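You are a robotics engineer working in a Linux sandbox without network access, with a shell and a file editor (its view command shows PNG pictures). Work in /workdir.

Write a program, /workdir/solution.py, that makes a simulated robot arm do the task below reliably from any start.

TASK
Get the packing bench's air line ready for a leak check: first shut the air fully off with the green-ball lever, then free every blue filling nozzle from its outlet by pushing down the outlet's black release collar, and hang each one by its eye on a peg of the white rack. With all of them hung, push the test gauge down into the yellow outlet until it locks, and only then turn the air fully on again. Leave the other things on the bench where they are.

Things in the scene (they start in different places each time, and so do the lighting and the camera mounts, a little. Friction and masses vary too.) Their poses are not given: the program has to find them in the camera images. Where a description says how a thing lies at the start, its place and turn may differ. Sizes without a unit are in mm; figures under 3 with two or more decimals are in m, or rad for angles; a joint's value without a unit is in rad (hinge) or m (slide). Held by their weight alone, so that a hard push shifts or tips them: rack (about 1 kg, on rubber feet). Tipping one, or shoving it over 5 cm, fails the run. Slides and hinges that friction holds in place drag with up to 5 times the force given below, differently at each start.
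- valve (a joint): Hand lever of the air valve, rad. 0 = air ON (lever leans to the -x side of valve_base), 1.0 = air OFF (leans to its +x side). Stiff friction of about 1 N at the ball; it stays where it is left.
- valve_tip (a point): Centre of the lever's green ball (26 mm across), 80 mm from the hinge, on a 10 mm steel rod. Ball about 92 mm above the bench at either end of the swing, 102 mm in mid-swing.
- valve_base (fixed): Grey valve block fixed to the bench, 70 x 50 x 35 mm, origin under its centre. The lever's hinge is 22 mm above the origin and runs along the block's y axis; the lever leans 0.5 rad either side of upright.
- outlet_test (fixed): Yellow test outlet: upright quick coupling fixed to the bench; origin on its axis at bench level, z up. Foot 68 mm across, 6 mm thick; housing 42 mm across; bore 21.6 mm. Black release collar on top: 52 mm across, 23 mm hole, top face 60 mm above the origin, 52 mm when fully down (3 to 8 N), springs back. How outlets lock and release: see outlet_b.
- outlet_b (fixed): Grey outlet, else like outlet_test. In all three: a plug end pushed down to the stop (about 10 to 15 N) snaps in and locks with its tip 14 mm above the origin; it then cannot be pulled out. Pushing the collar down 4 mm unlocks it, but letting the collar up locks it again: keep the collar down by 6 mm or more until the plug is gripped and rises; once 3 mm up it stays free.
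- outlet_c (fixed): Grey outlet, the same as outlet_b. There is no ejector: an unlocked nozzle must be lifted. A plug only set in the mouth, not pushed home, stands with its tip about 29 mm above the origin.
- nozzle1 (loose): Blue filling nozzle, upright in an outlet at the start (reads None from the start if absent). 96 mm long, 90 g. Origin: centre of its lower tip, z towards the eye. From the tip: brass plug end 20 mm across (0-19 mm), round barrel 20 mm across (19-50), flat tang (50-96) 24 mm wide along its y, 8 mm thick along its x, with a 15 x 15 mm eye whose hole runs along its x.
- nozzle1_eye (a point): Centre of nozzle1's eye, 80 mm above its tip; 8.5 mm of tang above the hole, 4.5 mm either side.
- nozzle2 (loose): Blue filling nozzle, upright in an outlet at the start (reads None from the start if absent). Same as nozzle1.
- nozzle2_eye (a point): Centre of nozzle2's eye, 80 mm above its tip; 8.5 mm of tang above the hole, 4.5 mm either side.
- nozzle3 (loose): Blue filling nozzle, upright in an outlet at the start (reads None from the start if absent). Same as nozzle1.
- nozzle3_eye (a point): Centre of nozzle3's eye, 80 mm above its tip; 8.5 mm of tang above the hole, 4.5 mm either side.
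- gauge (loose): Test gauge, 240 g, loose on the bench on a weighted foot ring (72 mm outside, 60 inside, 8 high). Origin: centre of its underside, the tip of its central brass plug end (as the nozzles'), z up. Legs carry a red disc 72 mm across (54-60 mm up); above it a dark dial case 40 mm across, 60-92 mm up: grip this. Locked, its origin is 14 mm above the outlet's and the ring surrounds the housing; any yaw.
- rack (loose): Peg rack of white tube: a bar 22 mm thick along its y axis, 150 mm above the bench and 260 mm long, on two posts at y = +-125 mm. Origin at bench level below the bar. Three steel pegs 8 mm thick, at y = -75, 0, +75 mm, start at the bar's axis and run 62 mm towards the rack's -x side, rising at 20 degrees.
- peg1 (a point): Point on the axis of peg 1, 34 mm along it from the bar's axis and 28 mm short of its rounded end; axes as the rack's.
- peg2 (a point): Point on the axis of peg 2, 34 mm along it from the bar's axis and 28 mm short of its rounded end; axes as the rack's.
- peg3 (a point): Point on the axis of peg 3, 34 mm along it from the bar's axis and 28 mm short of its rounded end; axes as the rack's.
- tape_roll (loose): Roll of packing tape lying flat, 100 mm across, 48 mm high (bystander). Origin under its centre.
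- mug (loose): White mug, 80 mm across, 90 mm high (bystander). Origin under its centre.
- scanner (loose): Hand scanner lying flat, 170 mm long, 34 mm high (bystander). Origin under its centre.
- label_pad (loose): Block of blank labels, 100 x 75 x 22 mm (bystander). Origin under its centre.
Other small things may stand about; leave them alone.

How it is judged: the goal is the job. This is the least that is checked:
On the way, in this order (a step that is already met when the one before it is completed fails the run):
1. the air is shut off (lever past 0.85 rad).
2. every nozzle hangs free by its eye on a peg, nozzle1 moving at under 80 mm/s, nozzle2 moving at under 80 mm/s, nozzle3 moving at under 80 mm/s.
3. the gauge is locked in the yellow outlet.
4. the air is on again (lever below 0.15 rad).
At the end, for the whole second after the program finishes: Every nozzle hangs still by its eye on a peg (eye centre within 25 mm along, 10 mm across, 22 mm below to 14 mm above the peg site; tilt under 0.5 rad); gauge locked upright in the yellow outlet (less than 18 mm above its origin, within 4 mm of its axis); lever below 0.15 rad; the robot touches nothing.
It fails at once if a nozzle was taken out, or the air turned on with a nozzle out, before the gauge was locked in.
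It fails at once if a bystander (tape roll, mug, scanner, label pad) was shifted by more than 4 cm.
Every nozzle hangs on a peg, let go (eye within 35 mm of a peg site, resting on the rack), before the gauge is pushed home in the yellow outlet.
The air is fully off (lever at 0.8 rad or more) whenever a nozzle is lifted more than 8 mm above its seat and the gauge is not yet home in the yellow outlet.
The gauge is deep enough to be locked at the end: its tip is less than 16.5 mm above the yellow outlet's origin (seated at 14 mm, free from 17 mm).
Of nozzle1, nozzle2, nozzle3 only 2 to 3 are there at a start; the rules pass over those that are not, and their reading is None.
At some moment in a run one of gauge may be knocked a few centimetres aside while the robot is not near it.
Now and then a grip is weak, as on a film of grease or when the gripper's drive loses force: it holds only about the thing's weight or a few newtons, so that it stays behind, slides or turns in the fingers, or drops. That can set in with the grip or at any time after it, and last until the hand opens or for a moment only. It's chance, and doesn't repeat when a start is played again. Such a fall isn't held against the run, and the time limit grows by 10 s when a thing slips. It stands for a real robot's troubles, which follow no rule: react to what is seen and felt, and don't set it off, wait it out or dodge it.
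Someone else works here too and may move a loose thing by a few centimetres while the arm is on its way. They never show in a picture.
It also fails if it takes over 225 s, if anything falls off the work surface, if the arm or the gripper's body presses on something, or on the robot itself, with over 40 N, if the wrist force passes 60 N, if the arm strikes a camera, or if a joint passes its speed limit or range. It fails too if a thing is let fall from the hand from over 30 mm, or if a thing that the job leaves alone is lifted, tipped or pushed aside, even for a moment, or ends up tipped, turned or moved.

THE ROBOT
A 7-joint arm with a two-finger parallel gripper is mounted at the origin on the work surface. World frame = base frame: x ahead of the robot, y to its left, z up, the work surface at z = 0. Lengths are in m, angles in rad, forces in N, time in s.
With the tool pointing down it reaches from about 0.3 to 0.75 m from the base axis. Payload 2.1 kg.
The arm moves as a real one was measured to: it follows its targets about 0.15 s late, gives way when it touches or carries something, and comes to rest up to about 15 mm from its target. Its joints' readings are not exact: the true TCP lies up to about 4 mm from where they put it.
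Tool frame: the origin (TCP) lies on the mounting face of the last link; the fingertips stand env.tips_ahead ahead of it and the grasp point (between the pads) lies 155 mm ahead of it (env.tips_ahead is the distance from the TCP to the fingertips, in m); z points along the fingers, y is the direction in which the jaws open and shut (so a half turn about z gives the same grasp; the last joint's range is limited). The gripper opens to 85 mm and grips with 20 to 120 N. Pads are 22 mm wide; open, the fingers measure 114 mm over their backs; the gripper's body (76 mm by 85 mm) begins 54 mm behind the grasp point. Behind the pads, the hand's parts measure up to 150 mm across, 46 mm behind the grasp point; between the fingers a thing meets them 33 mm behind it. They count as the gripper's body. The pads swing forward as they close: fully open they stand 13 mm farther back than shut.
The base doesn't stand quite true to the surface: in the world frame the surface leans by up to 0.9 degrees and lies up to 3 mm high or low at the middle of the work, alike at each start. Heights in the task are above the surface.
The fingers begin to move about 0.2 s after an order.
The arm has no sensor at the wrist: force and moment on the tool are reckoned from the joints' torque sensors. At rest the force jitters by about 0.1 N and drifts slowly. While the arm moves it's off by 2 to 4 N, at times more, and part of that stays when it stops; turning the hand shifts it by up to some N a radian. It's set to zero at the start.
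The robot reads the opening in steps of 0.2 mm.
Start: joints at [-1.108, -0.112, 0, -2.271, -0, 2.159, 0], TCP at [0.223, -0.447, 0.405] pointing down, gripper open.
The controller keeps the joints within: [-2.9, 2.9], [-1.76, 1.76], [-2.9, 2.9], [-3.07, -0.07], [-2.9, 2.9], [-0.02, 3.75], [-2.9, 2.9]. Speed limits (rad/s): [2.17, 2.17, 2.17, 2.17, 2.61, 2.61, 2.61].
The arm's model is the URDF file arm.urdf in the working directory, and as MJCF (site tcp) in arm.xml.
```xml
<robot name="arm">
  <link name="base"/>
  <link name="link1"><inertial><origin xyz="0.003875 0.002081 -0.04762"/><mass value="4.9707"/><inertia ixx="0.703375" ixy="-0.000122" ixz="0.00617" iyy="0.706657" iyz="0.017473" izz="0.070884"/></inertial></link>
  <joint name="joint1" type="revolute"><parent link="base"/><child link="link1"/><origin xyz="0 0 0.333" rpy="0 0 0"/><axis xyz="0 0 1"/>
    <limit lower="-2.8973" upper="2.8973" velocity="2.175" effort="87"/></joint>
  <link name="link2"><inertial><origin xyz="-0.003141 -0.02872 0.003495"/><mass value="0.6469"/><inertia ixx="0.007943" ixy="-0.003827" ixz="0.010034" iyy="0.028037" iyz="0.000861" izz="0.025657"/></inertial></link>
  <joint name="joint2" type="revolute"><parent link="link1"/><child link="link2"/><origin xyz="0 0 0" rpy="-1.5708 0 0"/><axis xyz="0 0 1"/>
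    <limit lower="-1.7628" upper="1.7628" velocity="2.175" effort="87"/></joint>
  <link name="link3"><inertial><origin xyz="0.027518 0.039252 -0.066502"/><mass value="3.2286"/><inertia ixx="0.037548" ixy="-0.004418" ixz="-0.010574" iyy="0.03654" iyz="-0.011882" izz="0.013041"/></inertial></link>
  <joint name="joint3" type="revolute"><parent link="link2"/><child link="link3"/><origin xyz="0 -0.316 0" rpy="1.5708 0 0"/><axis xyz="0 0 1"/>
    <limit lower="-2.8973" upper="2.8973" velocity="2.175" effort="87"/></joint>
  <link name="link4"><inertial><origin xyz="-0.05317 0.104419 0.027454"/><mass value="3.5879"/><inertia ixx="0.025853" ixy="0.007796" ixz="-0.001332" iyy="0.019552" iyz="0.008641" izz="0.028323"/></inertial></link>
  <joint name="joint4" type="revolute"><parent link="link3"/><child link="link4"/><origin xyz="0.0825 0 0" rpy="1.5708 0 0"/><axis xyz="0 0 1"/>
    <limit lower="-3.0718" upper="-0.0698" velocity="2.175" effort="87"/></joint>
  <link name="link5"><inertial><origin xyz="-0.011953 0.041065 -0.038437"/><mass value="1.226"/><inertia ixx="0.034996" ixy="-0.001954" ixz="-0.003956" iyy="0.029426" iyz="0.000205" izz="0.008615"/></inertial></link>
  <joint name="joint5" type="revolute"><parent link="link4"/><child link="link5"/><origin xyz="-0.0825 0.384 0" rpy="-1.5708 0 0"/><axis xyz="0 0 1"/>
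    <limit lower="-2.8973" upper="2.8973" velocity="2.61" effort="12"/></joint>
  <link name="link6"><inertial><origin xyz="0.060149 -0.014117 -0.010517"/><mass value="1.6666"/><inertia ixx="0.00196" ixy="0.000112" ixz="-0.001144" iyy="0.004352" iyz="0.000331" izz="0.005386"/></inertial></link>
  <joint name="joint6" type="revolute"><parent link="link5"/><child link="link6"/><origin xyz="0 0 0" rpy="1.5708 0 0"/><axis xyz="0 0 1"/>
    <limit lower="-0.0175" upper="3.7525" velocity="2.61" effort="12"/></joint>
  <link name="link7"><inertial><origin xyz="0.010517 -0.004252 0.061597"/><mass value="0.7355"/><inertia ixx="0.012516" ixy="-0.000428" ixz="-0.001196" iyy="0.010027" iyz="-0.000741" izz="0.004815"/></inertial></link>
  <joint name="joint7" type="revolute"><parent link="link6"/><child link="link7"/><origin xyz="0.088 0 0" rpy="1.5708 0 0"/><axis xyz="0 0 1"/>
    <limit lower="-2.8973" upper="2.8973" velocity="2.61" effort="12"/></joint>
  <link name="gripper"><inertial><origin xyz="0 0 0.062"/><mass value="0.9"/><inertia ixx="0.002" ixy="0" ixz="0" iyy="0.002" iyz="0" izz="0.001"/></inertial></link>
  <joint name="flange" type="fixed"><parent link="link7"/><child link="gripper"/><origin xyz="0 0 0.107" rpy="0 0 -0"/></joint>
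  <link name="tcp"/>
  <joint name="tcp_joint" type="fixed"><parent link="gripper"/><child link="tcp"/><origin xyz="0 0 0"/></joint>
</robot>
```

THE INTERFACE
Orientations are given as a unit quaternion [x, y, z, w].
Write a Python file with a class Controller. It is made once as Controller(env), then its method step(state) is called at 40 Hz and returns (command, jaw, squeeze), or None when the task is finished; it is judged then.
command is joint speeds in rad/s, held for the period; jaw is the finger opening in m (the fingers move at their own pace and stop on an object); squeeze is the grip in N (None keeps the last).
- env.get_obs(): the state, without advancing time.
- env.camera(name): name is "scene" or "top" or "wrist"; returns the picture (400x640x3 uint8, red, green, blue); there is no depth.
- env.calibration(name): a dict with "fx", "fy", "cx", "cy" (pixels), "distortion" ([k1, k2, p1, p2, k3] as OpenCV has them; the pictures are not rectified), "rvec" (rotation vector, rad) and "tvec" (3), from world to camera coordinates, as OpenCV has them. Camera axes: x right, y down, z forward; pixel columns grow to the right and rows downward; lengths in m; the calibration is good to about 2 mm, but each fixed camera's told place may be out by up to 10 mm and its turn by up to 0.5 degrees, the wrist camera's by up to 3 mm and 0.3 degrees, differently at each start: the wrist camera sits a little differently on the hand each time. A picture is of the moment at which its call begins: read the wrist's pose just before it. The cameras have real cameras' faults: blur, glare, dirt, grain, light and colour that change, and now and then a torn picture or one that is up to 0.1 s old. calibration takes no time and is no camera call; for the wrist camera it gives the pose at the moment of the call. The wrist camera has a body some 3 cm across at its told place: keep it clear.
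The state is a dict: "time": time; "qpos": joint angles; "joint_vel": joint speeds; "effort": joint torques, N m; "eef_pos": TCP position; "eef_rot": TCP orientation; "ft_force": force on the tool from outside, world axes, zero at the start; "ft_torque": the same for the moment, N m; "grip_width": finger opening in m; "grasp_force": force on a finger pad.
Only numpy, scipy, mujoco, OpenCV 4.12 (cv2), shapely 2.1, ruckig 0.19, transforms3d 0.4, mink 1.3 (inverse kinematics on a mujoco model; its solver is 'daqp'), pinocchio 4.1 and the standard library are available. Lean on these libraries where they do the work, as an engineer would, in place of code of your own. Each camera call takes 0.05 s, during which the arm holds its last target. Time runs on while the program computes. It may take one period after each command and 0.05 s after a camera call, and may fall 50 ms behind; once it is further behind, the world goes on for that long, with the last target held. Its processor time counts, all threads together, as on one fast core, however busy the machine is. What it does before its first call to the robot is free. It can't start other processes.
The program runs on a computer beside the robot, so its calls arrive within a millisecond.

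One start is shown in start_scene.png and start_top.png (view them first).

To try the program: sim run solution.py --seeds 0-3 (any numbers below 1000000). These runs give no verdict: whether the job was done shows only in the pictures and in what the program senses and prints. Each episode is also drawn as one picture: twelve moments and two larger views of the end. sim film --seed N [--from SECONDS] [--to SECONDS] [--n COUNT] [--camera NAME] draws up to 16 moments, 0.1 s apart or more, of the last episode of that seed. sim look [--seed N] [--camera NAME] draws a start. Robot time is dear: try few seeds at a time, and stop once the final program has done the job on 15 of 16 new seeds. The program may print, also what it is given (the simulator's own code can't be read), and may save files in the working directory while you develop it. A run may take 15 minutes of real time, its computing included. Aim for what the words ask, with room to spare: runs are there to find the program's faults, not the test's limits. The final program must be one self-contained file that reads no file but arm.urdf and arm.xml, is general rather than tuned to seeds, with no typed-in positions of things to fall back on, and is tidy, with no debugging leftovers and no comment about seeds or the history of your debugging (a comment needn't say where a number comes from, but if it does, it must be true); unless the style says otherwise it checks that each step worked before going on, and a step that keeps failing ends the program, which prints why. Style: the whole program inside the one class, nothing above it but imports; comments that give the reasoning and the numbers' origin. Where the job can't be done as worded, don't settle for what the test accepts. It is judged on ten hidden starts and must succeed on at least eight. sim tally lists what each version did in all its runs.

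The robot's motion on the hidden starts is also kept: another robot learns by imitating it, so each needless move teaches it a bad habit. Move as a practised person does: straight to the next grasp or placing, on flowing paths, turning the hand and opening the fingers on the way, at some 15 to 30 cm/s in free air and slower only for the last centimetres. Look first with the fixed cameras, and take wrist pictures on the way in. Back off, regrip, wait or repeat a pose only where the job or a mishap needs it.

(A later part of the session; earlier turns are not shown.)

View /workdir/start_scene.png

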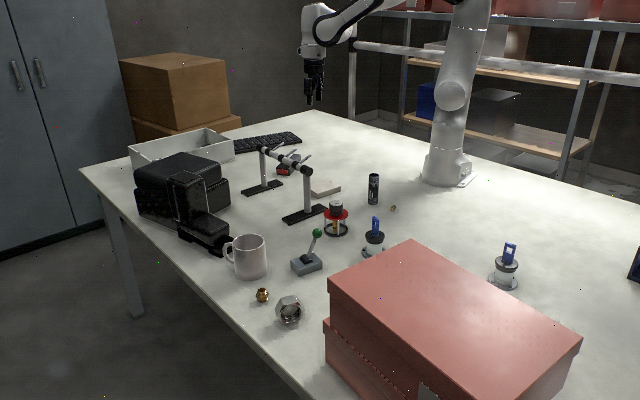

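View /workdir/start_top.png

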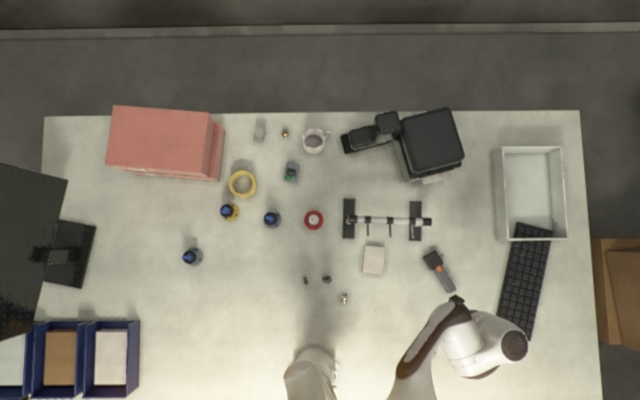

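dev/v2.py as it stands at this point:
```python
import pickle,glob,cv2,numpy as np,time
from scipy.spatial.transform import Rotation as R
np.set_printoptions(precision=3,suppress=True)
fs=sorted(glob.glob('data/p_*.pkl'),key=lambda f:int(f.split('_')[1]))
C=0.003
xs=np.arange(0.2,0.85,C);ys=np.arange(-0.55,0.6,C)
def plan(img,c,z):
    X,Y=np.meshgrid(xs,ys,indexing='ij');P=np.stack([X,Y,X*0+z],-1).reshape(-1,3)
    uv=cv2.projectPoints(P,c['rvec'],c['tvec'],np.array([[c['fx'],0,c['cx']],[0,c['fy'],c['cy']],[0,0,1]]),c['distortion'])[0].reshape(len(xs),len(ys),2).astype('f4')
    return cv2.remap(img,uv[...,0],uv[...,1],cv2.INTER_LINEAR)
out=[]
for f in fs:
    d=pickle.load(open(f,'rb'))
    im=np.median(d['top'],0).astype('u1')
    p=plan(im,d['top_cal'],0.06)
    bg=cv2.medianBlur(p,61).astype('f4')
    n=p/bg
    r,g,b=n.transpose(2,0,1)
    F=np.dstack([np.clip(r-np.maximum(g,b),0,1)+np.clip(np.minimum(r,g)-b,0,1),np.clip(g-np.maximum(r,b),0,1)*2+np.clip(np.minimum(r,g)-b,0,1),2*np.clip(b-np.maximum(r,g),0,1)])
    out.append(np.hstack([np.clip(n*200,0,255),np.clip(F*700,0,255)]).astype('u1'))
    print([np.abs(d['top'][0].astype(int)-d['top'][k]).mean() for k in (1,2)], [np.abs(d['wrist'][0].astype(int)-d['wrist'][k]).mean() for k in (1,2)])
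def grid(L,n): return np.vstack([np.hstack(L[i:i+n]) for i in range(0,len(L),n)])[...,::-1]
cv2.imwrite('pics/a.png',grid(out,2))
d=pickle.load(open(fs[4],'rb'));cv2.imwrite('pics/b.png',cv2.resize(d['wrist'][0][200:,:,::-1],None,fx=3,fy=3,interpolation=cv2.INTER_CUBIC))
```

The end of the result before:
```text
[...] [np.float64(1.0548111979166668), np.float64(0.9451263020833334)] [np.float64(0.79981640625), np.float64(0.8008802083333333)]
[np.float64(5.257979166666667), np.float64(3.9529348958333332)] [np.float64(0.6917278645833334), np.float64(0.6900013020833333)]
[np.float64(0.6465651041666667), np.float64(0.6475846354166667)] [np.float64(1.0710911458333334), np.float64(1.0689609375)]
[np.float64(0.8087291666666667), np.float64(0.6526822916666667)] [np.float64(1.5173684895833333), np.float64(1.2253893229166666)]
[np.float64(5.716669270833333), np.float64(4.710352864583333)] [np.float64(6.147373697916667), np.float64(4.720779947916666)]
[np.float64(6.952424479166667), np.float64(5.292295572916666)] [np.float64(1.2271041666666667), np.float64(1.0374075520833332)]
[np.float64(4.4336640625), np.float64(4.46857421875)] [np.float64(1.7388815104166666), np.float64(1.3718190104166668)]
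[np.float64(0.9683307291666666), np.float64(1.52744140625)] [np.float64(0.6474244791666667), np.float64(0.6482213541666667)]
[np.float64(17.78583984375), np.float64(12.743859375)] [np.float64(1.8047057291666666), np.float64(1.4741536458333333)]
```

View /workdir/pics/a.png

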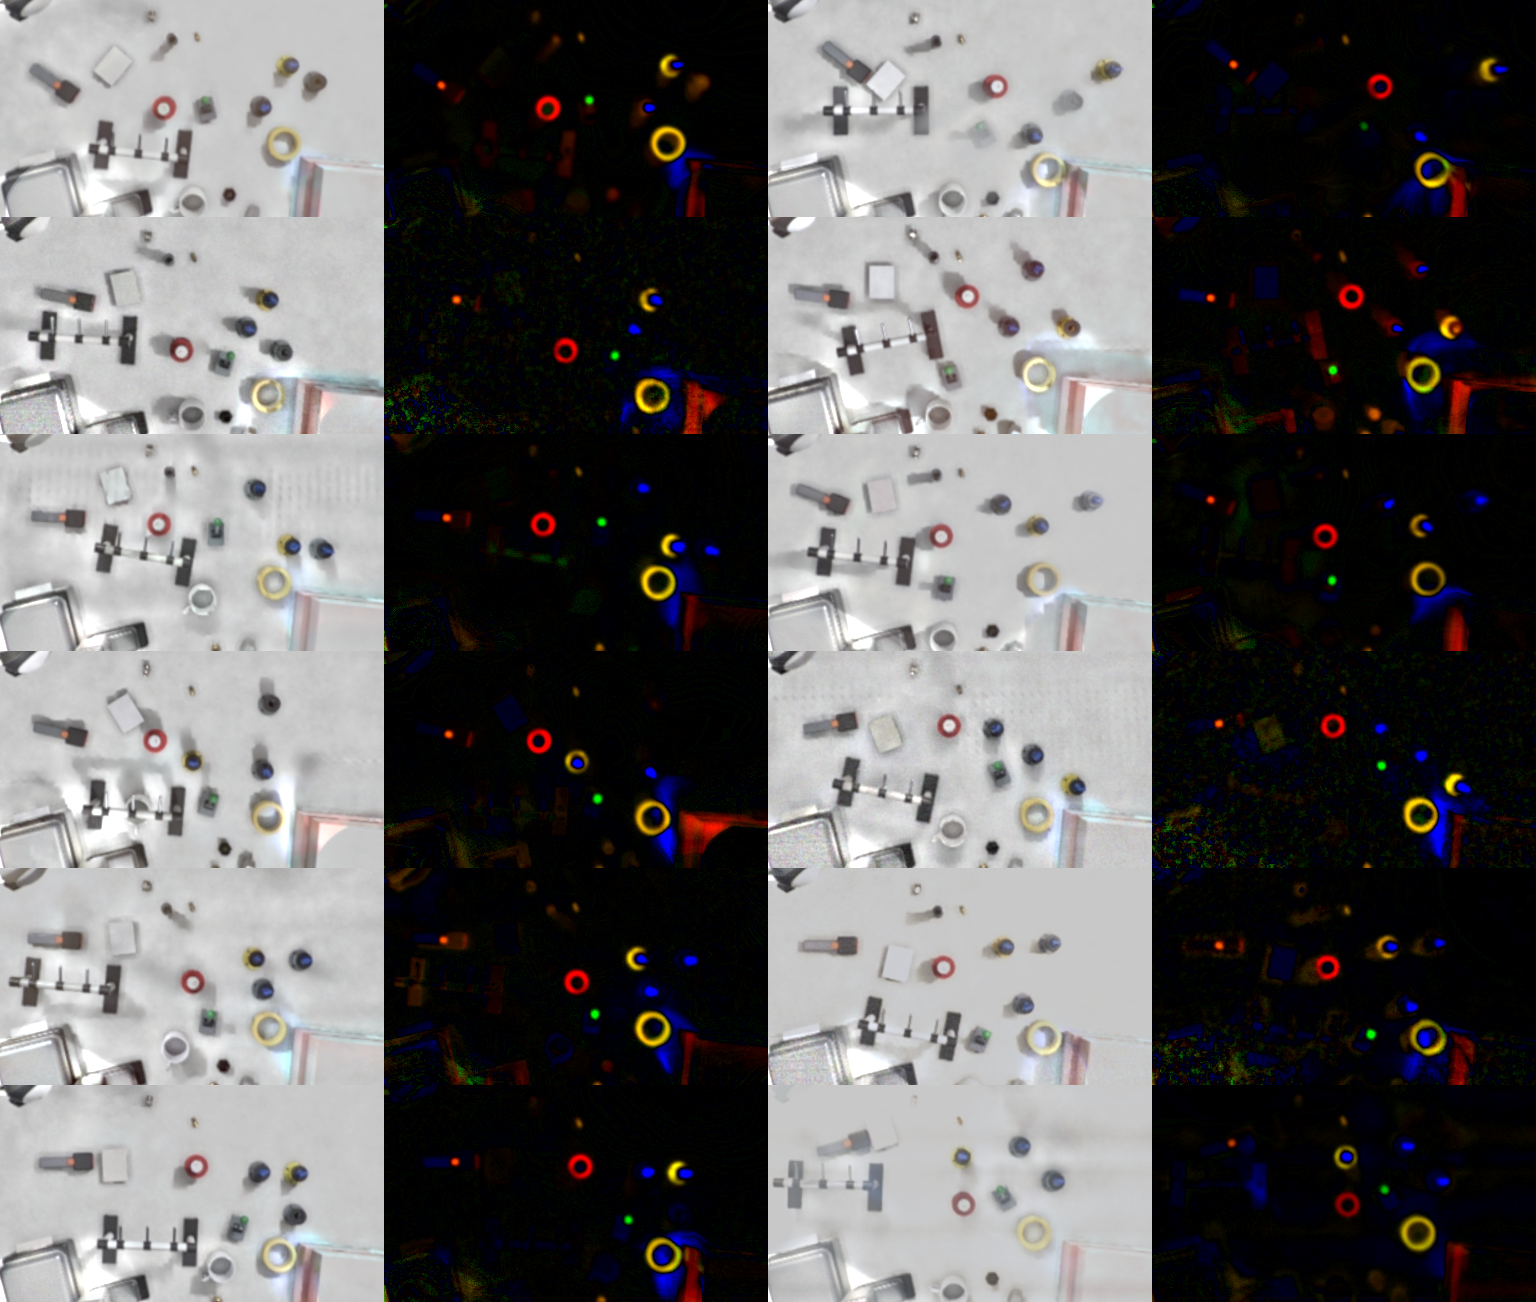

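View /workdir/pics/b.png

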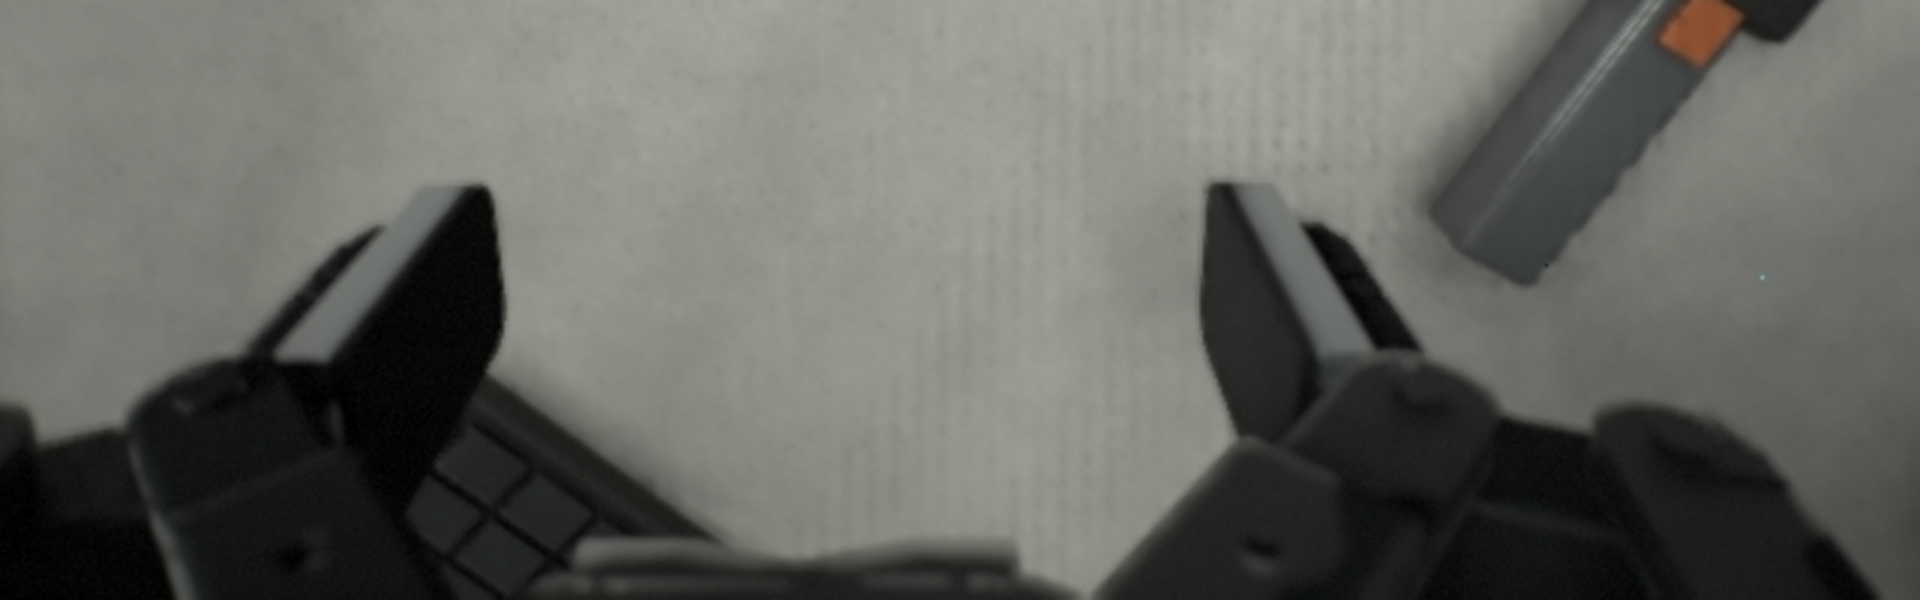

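```bash
cd /workdir; cat > dev/id1.py <<'E'
import numpy as np, pickle, mujoco
from scipy.spatial.transform import Rotation as R
class Controller:
    def __init__(s, env):
        s.env=env; s.m=mujoco.MjModel.from_xml_path('arm.xml'); s.d=mujoco.MjData(s.m)
        s.g=s.run(); s.log=[]; s.pics=[]; s.jaw=0.085; s.qt=None
    def fk(s,q):
        s.d.qpos[:]=q; mujoco.mj_kinematics(s.m,s.d); mujoco.mj_comPos(s.m,s.d)
        J=np.zeros((6,7)); mujoco.mj_jacSite(s.m,s.d,J[:3],J[3:],0)
        return s.d.site_xpos[0].copy(), s.d.site_xmat[0].reshape(3,3).copy(), J
    def ik(s,p,yaw):
        Rd=R.from_euler('z',yaw).as_matrix()@np.diag([1,-1,-1.]); p=np.array(p)+[0,0,0.1734]; q=s.qt.copy()
        for _ in range(60):
            x,Rm,J=s.fk(q); e=np.r_[p-x,R.from_matrix(Rd@Rm.T).as_rotvec()]
            q[[0,1,3,4,5,6]]+=np.clip(np.linalg.lstsq(J[:,[0,1,3,4,5,6]],e,rcond=1e-3)[0],-.2,.2)
        return q
    def go(s,p,yaw,T,wait=0.8):
        q1=s.ik(p,yaw); q0=s.qt.copy(); n=max(1,int(T*40))
        for i in range(1,n+1):
            u=i/n; yield q0+(q1-q0)*(u**3*(10-15*u+6*u*u))
        for i in range(int(wait*40)): yield q1
    def pic(s,tag):
        st=s.env.get_obs(); c=s.env.calibration('wrist'); s.pics.append((tag,st,c,s.env.camera('wrist')))
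    def run(s):
        yield from s.go([0.42,-0.215,0.30],0,2); s.pic('rack')
        yield from s.go([0.42,-0.215,0.22],0,1); s.pic('rack')
        yield from s.go([0.49,-0.215,0.23],0,1); s.pic('rack')
        yield from s.go([0.58,0.086,0.2],0,2); s.pic('valve')
        s.jaw=0.016
        yield from s.go([0.54,0.086,0.14],0,1); s.pic('valve')
        s.jaw=0.085
        yield from s.go([0.458,0.131,0.2],0,1); s.pic('gauge')
        yield from s.go([0.458,0.131,0.125],0,1); s.pic('gauge')
        s.jaw=0.036
        yield from s.go([0.602,0.239,0.2],0,1.5); s.pic('out')
        yield from s.go([0.602,0.239,0.14],0,1); s.pic('out')
        for d in ([.02,0,0],[0,.02,0],[0,0,.02]):
            yield from s.go(np.array([0.602,0.239,0.16])+d,0,2,0.3)
            yield from s.go(np.array([0.602,0.239,0.16]),0,0.15,0.8)
        yield from s.go([0.41,0.47,0.2],0,1.5); s.pic('out')
        yield from s.go([0.41,0.47,0.14],0.4,1); s.pic('out')
    def step(s, st):
        if s.qt is None: s.qt=st['qpos'].copy()
        q=next(s.g,None)
        if q is None:
            pickle.dump((s.log,s.pics),open('data/id1.pkl','wb')); return None
        v=(q-s.qt)*40; s.log.append((st,s.qt.copy(),s.jaw)); s.qt=q.copy()
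        return v,s.jaw,20
E
sim run dev/id1.py --seeds 0; cat > dev/v3.py <<'E'
import pickle,cv2,numpy as np,sys
sys.path.insert(0,'dev')
from id1 import *
np.set_printoptions(precision=4,suppress=True,linewidth=200)
log,pics=pickle.load(open('data/id1.pkl','rb'))
c=Controller(None)
for tag,st,cal,im in pics:
    Rc=R.from_rotvec(cal['rvec']).as_matrix();p=-Rc.T@cal['tvec'];Rt=R.from_quat(st['eef_rot']).as_matrix()
    l=min(log,key=lambda l:abs(l[0]['time']-st['time']))
    print(tag,Rt.T@(p-st['eef_pos']),c.fk(st['qpos'])[0]-st['eef_pos'],(c.fk(l[1])[0]-st['eef_pos'])*1e3,(l[1]-st['qpos']),st['ft_force'],st['grip_width'])
def grid(L,n): 
    L=L+[L[0]*0]*(-len(L)%n); return np.vstack([np.hstack(L[i:i+n]) for i in range(0,len(L),n)])[...,::-1]
cv2.imwrite('pics/a.png',grid([p[3] for p in pics],3))
E
python3 dev/v3.py
cat > dev/plot.py <<'E'
import cv2,numpy as np
COL=[(200,0,0),(0,140,0),(0,0,220),(0,160,200),(180,0,180),(160,160,0),(0,0,0)]
def plot(t,panels,fn,W=1800,H=190):
    t=np.array(t);out=[]
    for name,Y in panels:
        Y=np.array(Y,float).reshape(len(t),-1);im=np.full((H,W,3),255,'u1');lo,hi=np.nanmin(Y),np.nanmax(Y)+1e-9
        X=(t-t[0])/(t[-1]-t[0])*(W-1)
        st=1 if t[-1]-t[0]<45 else 5
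        for s in range(int(t[0])+1,int(t[-1])+1):
            if s%st: continue
            x=int((s-t[0])/(t[-1]-t[0])*W);cv2.line(im,(x,0),(x,H),(225,225,225));cv2.putText(im,str(s),(x,H-3),0,.4,(90,90,90))
        f=lambda y:(H-8-(y-lo)/(hi-lo)*(H-16))
        cv2.line(im,(0,int(np.clip(f(0),-5,H+5))),(W,int(np.clip(f(0),-5,H+5))),(190,190,190))
        for k in range(Y.shape[1]): cv2.polylines(im,[np.c_[X,f(Y[:,k])].astype('i4')],False,COL[k%7],1,cv2.LINE_AA)
        cv2.putText(im,'%s [%.4g, %.4g]'%(name,lo,hi),(5,14),0,.5,(0,0,0));im[-1]=0;out.append(im)
    cv2.imwrite(fn,np.vstack(out))
E
cat > dev/v4.py <<'E'
import pickle,numpy as np,sys
sys.path.insert(0,'dev')
from id1 import *
from plot import plot
log,pics=pickle.load(open('data/id1.pkl','rb'))
t=np.array([l[0]['time'] for l in log]);q=np.array([l[0]['qpos'] for l in log]);qt=np.array([l[1] for l in log])
m=t>17.5
m&=t<28.5
plot(t[m],[('j%d'%(j+1),np.c_[qt[m,j],q[m,j]]) for j in range(7)]+[('f',[l[0]['ft_force'] for l,k in zip(log,m) if k])],'pics/b.png')
plot(t,[('e%d'%(j+1),np.c_[qt[:,j]-q[:,j],np.gradient(q[:,j],t)*.15]) for j in range(7)]+[('f',[l[0]['ft_force'] for l in log]),('jaw',[(l[2],l[0]['grip_width']) for l in log])],'pics/c.png')
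E
python3 dev/v4.py
```

View /workdir/pics/a.png

View /workdir/pics/b.png

View /workdir/pics/c.png

```text
seed 0: ran (34.4 s)
  peaks (forces smoothed over 0.04 s; joint_speed as a share of its limit): {'wrist_N': 1.77, 'joint_speed': 0.4}
seed 0 drawn, picture: /workdir/pics/film_13_0.png
1 run
rack [-0.0758 -0.0102  0.0314] [ 0.  0. -0.] [-1.0572  0.3338  4.3415] [ 0.0156 -0.0007 -0.0153  0.0153 -0.     -0.0364 -0.0169] [-5.3621 -0.6764 -2.4923] 0.08496
rack [-0.0758 -0.0102  0.0314] [ 0.  0. -0.] [-0.6192  0.3776  0.7184] [ 0.0156 -0.0069 -0.0153 -0.0098 -0.      0.0214 -0.0167] [-7.0116 -1.6698 -0.9012] 0.08496
rack [-0.0758 -0.0102  0.0314] [ 0.  0. -0.] [ 2.3905 -0.0238  2.7183] [ 0.0165  0.008  -0.0147  0.0227 -0.     -0.0377  0.0231] [-6.4002 -2.0448 -1.2513] 0.08496
valve [-0.0758 -0.0102  0.0314] [-0.  0.  0.] [4.4191 1.4021 0.4879] [ 0.0155  0.0128 -0.0146  0.0194 -0.     -0.0087  0.0227] [-6.9048 -2.3814  0.1344] 0.08496
valve [-0.0758 -0.0102  0.0314] [-0.  0.  0.] [-4.2746  0.1982  2.746 ] [ 0.0161 -0.0181 -0.0146 -0.0221 -0.      0.023   0.0236] [-6.1464 -1.9386  0.0952] 0.01593
gauge [-0.0758 -0.0102  0.0314] [-0.  0. -0.] [-1.9338 -0.1831  1.0403] [ 0.0139 -0.0048 -0.0131  0.0007 -0.     -0.0181  0.0226] [-6.7402 -1.0336 -0.6057] 0.08496
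gauge [-0.0758 -0.0102  0.0314] [-0.  0. -0.] [-0.7659  0.1629  0.8834] [ 0.0139 -0.0053 -0.0131 -0.0086 -0.      0.0198  0.0226] [-7.8516 -1.1816  0.0363] 0.08496
out [-0.0758 -0.0102  0.0314] [-0.  0.  0.] [2.7833 1.5821 1.6237] [ 0.0128  0.0137 -0.0131  0.0309 -0.     -0.0424  0.023 ] [-7.3663 -1.5758 -0.881 ] 0.035931
out [-0.0758 -0.0102  0.0314] [-0.  0.  0.] [-1.0411  0.0735  0.9123] [ 0.0128 -0.0069 -0.0131 -0.012  -0.      0.0206  0.0229] [-6.1484 -2.9855 -0.5713] 0.035931
out [-0.0758 -0.0102  0.0314] [-0.  0.  0.] [-4.0951 -4.0443  3.4704] [ 0.0127 -0.0172 -0.0128 -0.0118 -0.     -0.0209  0.0214] [-5.5407 -1.804  -0.3011] 0.035931
out [-0.0758 -0.0102  0.0314] [-0.  0.  0.] [-0.1685 -1.2565  0.9533] [ 0.011  -0.007  -0.0128 -0.0119 -0.      0.0207 -0.0178] [-8.0267 -3.8432  0.214 ] 0.035931
```

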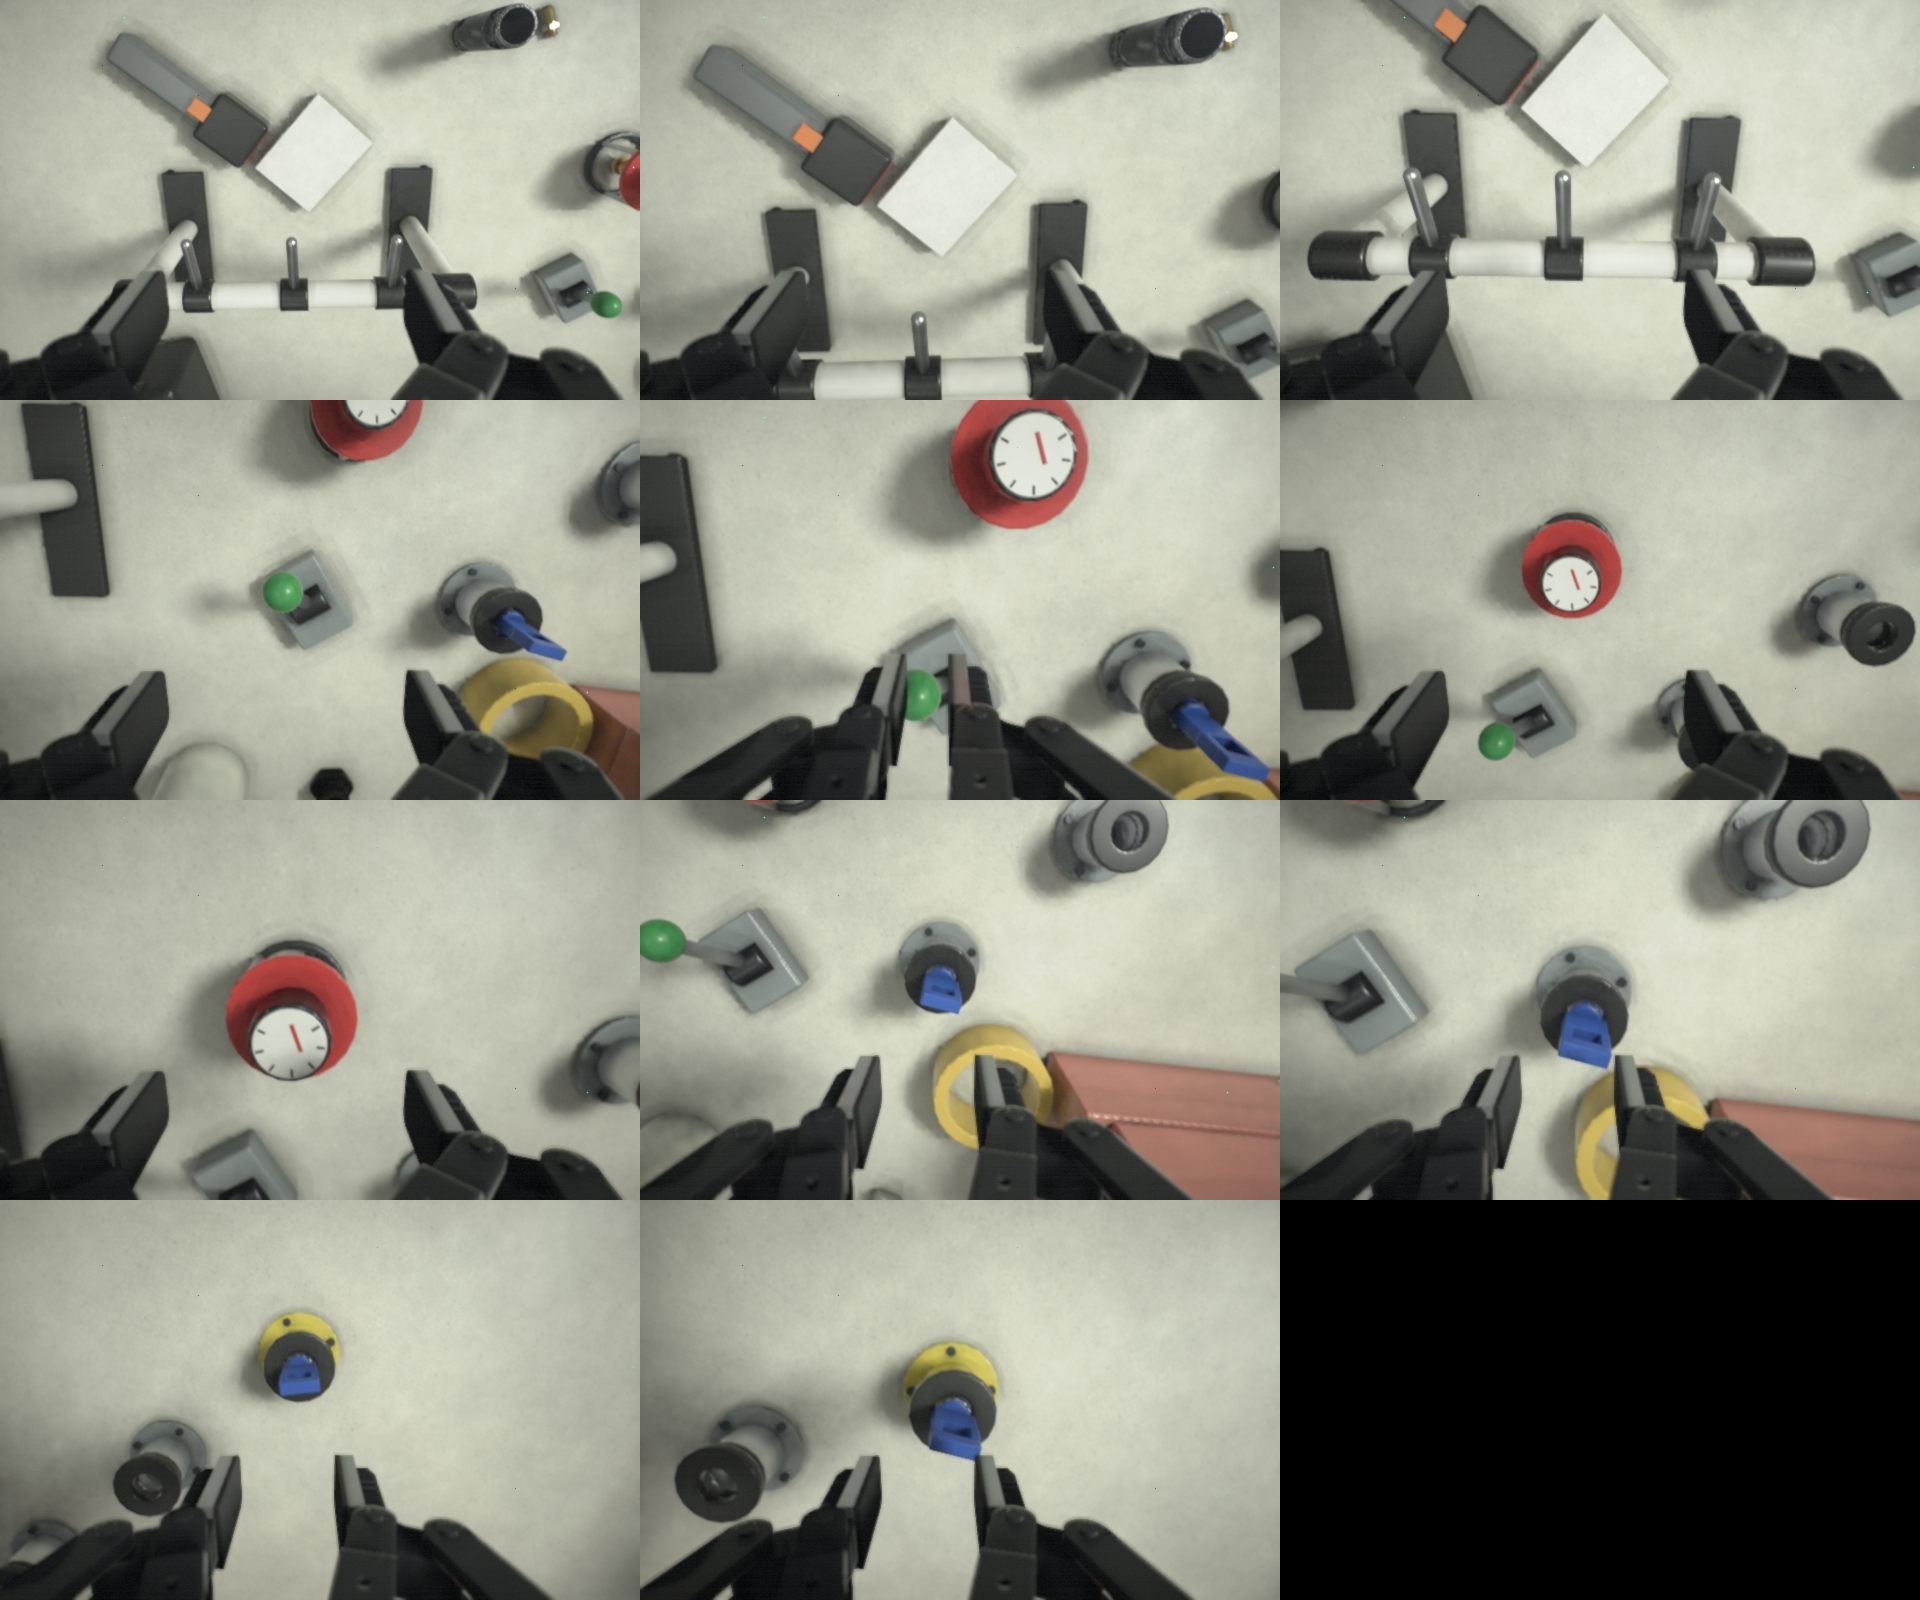

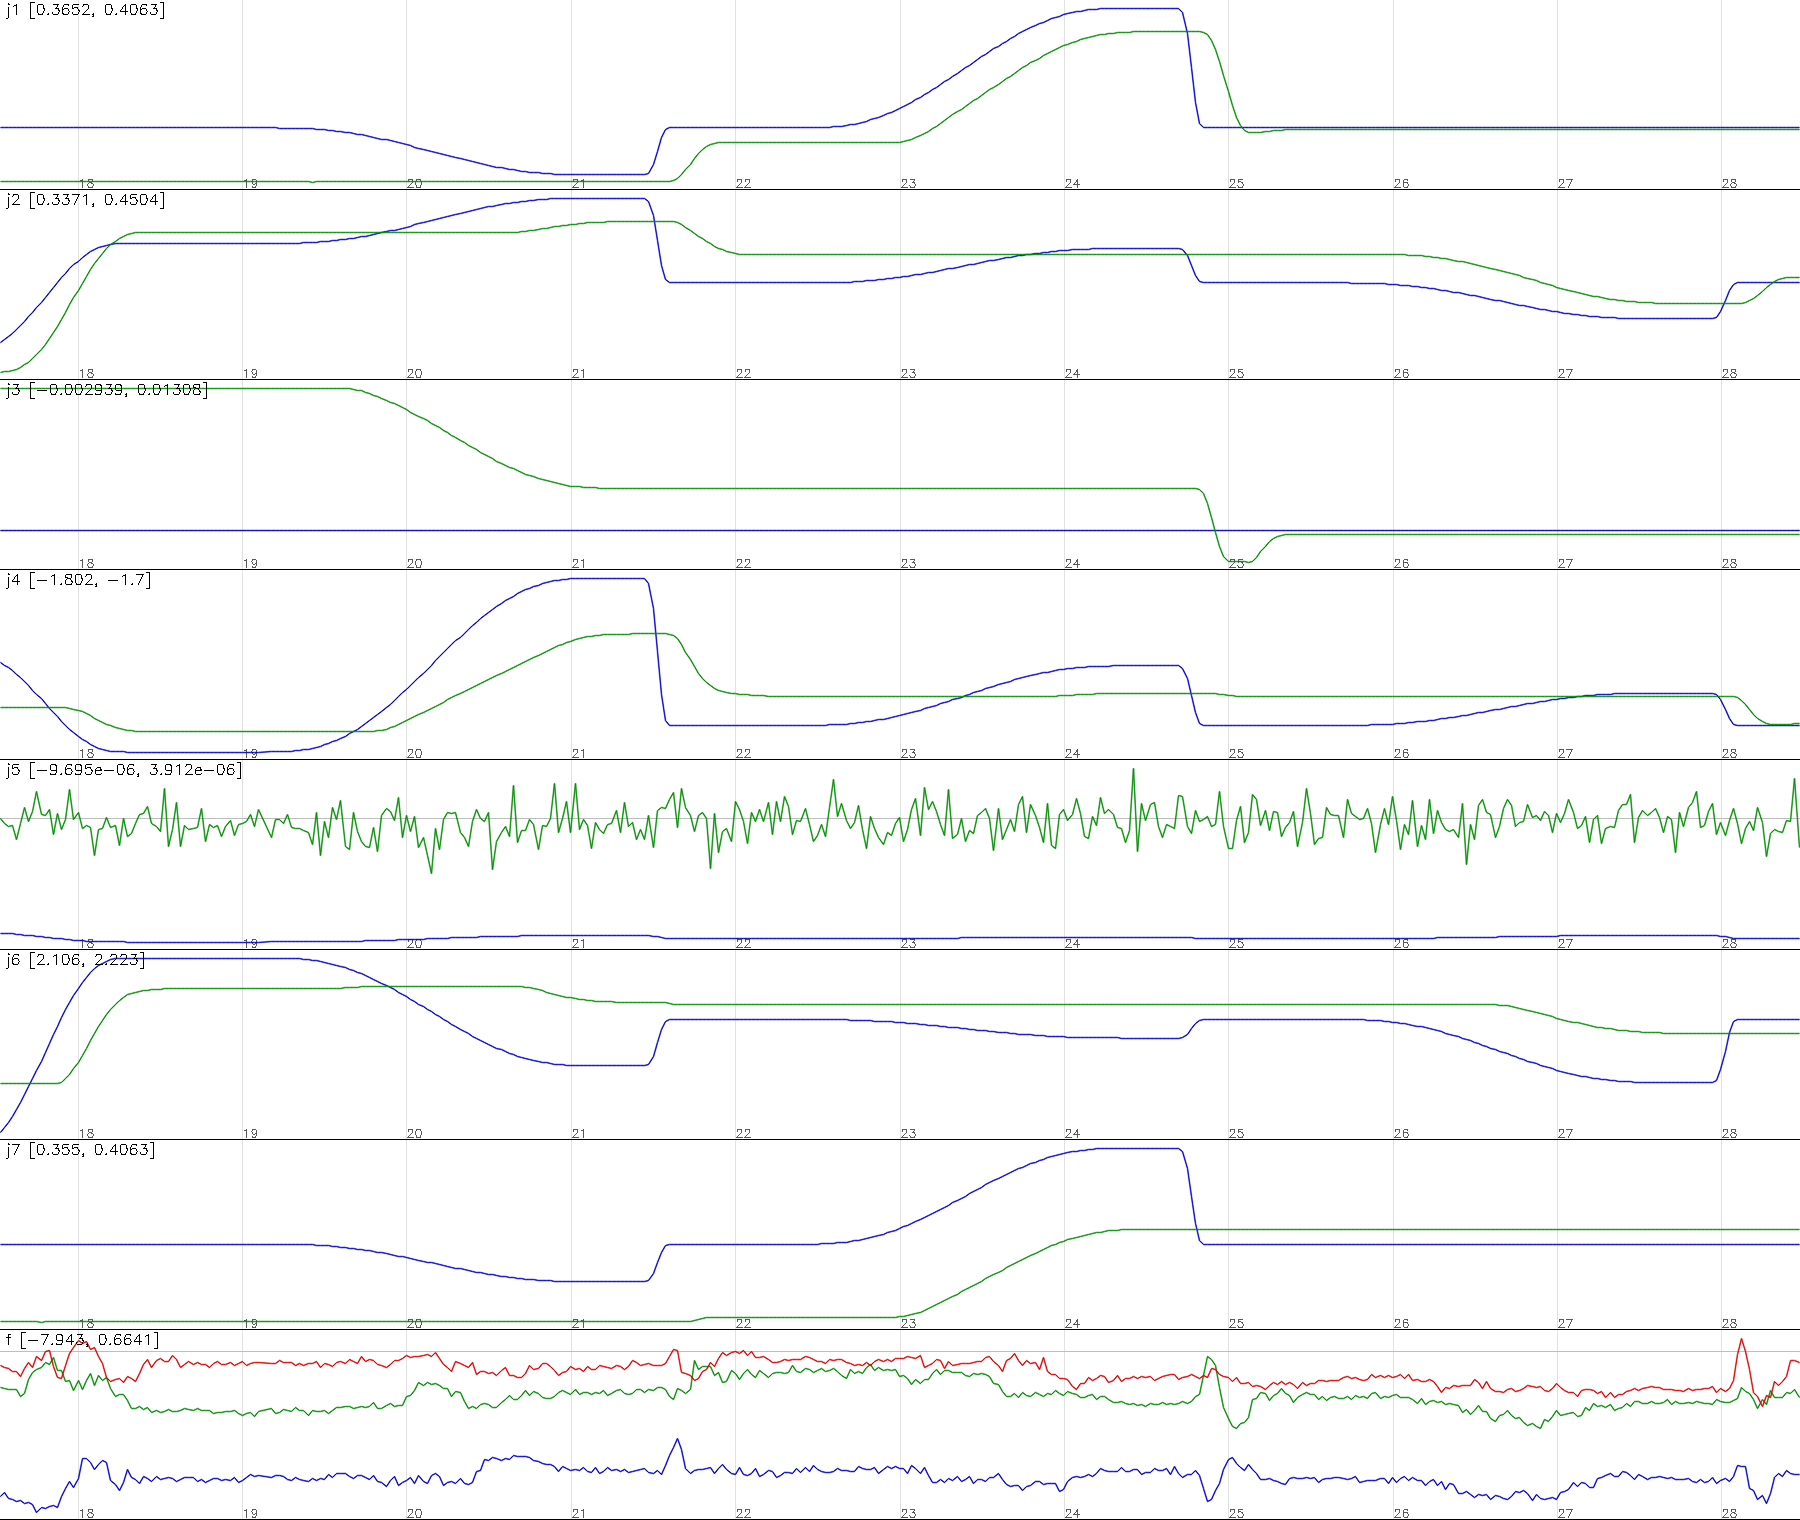

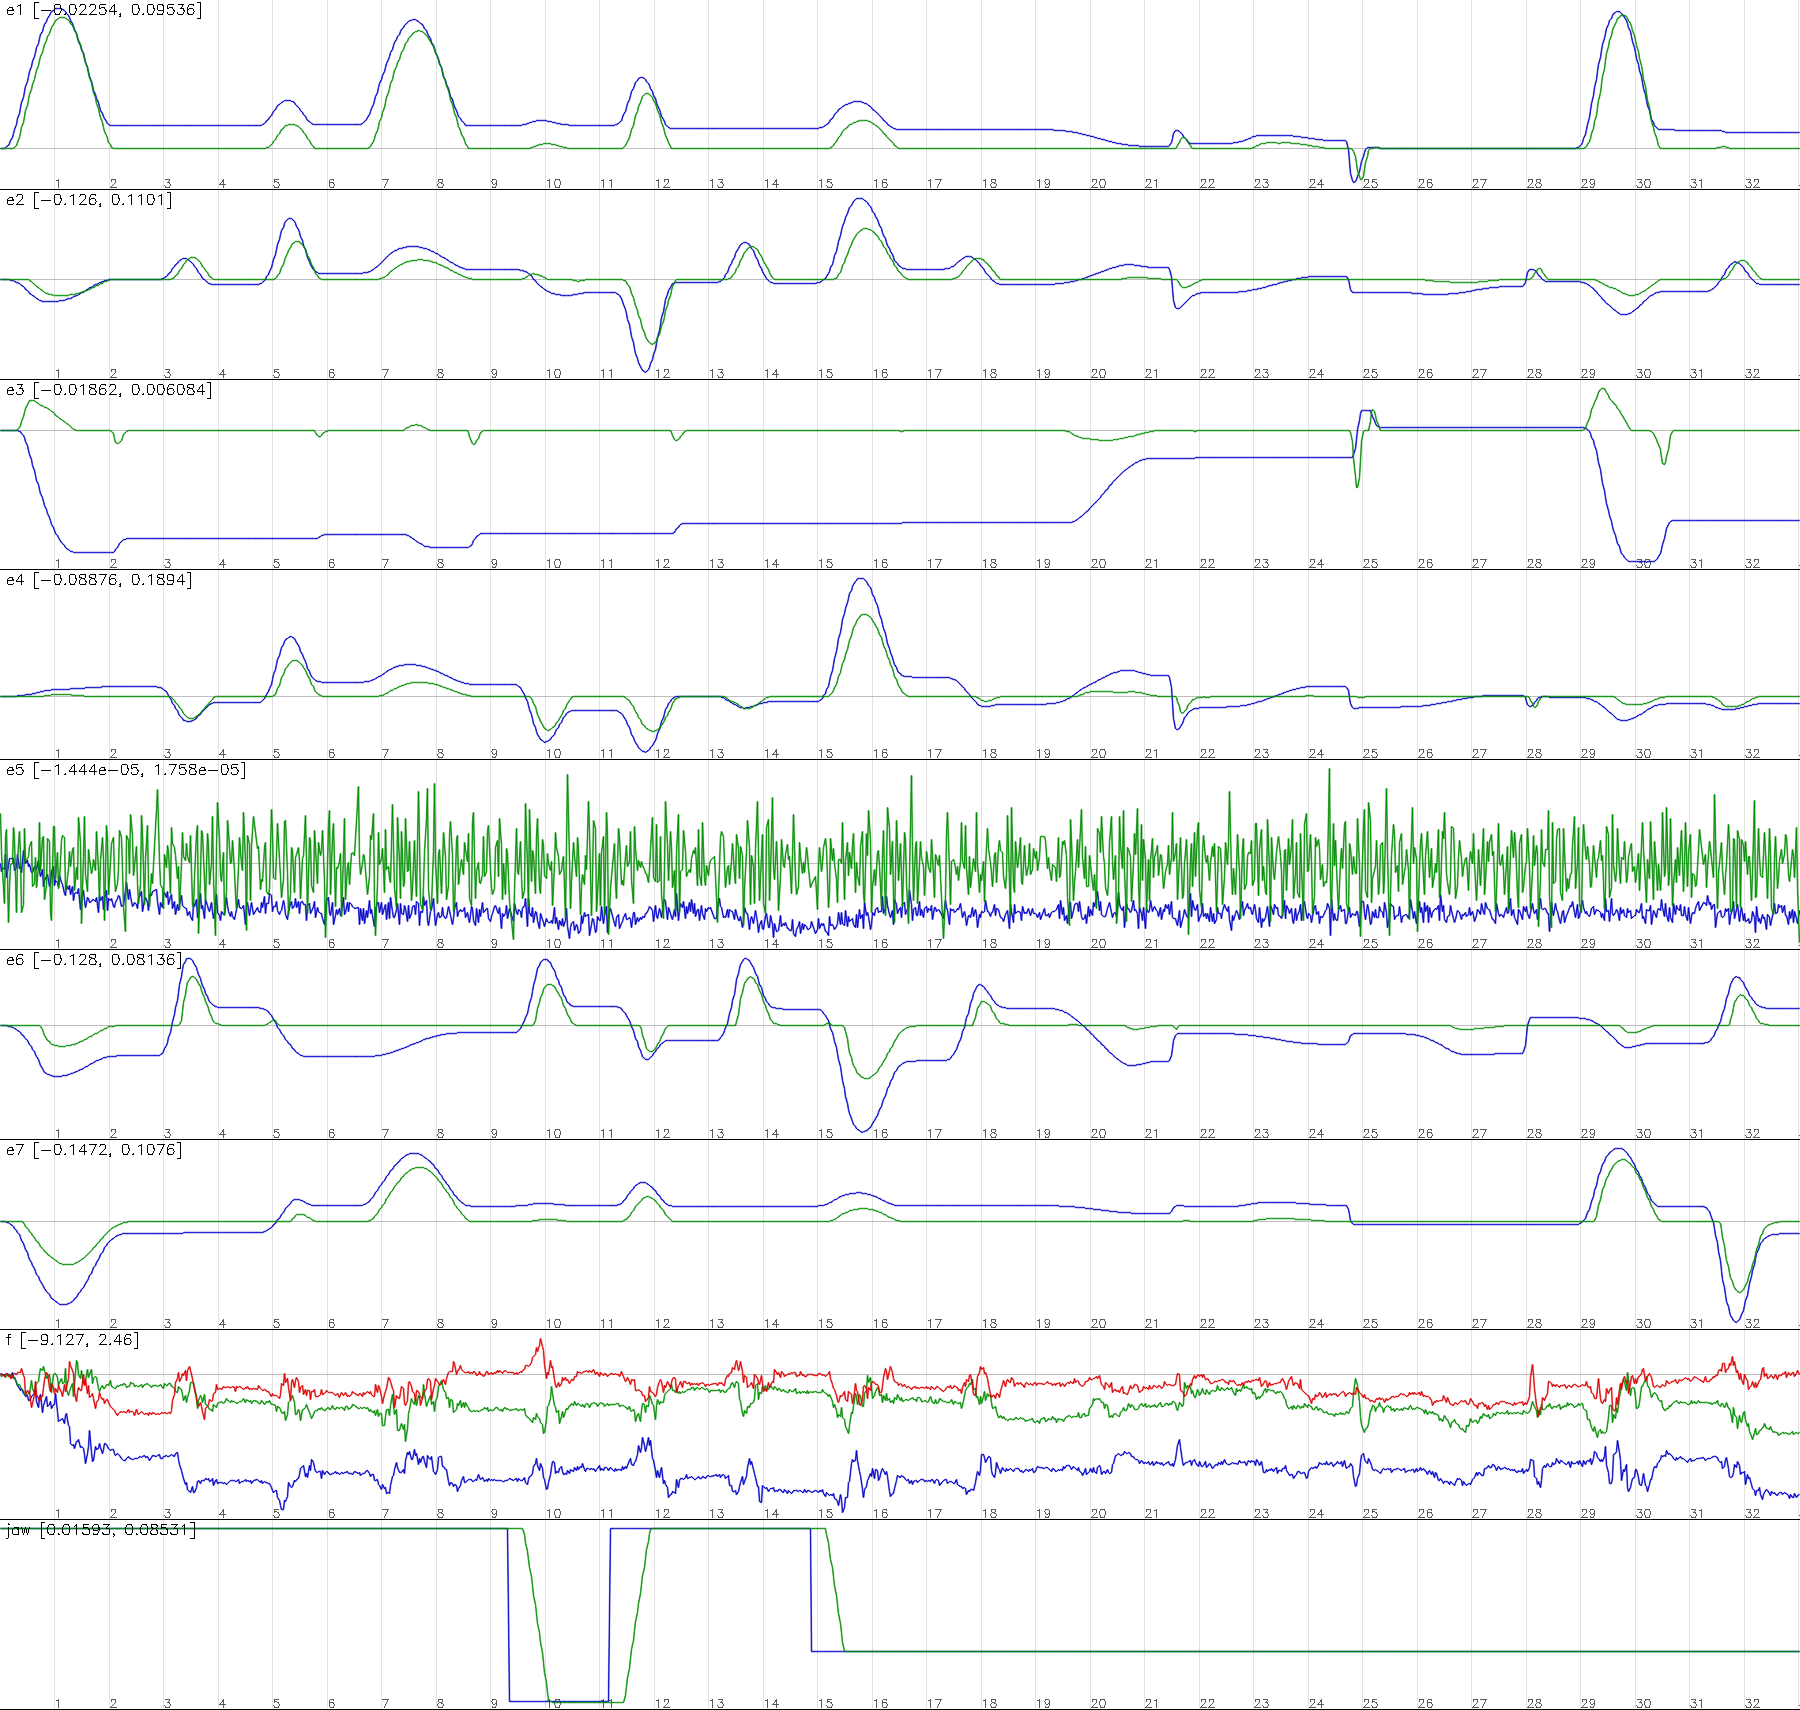

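```bash
cd /workdir; cat > dev/fit.py <<'E'
import pickle,numpy as np,sys,mujoco
sys.path.insert(0,'dev')
from id1 import *
from scipy.optimize import least_squares
np.set_printoptions(precision=3,suppress=True,linewidth=200)
log,pics=pickle.load(open('data/id1.pkl','rb'))
c=Controller(None)
t=np.array([l[0]['time'] for l in log]);q=np.array([l[0]['qpos'] for l in log]);qt=np.array([l[1] for l in log])
v=np.gradient(q,t,axis=0);a=np.gradient(v,t,axis=0)
Js=np.array([c.fk(x)[2] for x in q]);tau=[]
c.m.opt.gravity[:]=0
for i in range(len(t)):
    c.d.qpos[:]=q[i];c.d.qvel[:]=v[i];c.d.qacc[:]=a[i];mujoco.mj_inverse(c.m,c.d);tau.append(c.d.qfrc_inverse.copy())
tau=np.array(tau);mv=np.abs(v)>0.004
mv[1:-1]&=mv[:-2]&mv[2:]
for dl in (0,.0125,.025,.0375,.05,.075):
    e=np.array([np.interp(t-dl,t,qt[:,j]) for j in range(7)]).T-q
    def res(p):
        Kq,Dq,F,B=p[:7],p[7:14],p[14:21],p[21:28];Kx=np.repeat(p[28:30],3);Dx=np.repeat(p[30:32],3)
        w=np.einsum('nij,nj->ni',Js,e)*Kx-np.einsum('nij,nj->ni',Js,v)*Dx
        r=Kq*e-Dq*v+np.einsum('nij,ni->nj',Js,w)-F*np.sign(v)-B-tau
        return np.r_[r[mv],(p-p0)/np.maximum(p0,1)*np.r_[[20]*7,[.3]*25]]
    p0=np.r_[40,30,50,25,35,25,10,4,6,5,5,3,2,1,[.5]*7,[0]*7,400,15,37,2]
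    s=least_squares(res,p0,loss='soft_l1',f_scale=.1);p=s.x
    print(dl,s.cost,np.std(s.fun),'\n',p[:7],p[7:14],'\n',p[14:21],p[21:28],p[28:])
E
python3 dev/fit.py
```

```text
0 23.48429830578279 0.4382083517962178 
 [24.741 25.202 49.865  9.088 35.    14.049  7.731] [5.309 5.057 1.308 3.25  3.    1.803 1.173] 
 [-0.033  0.882  0.574  0.433  0.5    0.44   0.258] [ 0.513 -0.461 -0.083  0.312 -0.    -0.069  0.021] [363.058   4.528  38.692   1.016]
0.0125 20.68603176029514 0.3711237694185099 
 [26.386 25.726 49.882 11.836 35.    15.734  9.839] [5.374 5.161 1.553 3.748 3.    1.899 1.385] 
 [0.099 0.944 0.634 0.512 0.5   0.513 0.336] [ 0.402 -0.513 -0.06   0.344 -0.    -0.083  0.028] [410.167   6.203  39.163   1.3  ]
0.025 17.33248000068298 0.30103658758648877 
 [28.968 26.256 49.91  15.082 35.    17.895  9.948] [5.497 5.303 1.373 4.294 3.    2.018 1.298] 
 [0.306 1.02  0.703 0.608 0.5   0.599 0.367] [ 0.234 -0.578 -0.037  0.383  0.    -0.1    0.041] [468.241   7.974  39.673   1.536]
0.0375 13.900525896477887 0.22888968382344757 
 [31.536 26.82  49.96  18.569 35.    20.122  9.972] [5.492 5.427 2.653 4.781 3.    2.091 1.192] 
 [0.384 1.095 0.736 0.71  0.5   0.684 0.392] [ 0.199 -0.64  -0.037  0.427  0.    -0.118  0.053] [527.297   9.563  38.994   1.7  ]
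0.05 10.522111393719765 0.16236325706148205 
 [33.794 27.748 50.003 22.056 35.    22.816  9.989] [5.358 5.673 3.252 5.219 3.    2.165 1.085] 
 [0.55  1.185 0.771 0.819 0.5   0.783 0.42 ] [ 0.075 -0.716 -0.051  0.48   0.    -0.138  0.067] [600.434  11.335  38.113   1.855]
0.075 8.712060116732662 0.11995248417973606 
 [38.432 30.004 50.089 25.02  35.    25.008 10.016] [4.934 6.405 7.636 5.262 3.    1.746 0.867] 
 [0.887 1.34  0.805 0.977 0.5   0.92  0.484] [-0.208 -0.868 -0.116  0.554 -0.    -0.156  0.105] [750.937  15.644  31.3     2.139]
```

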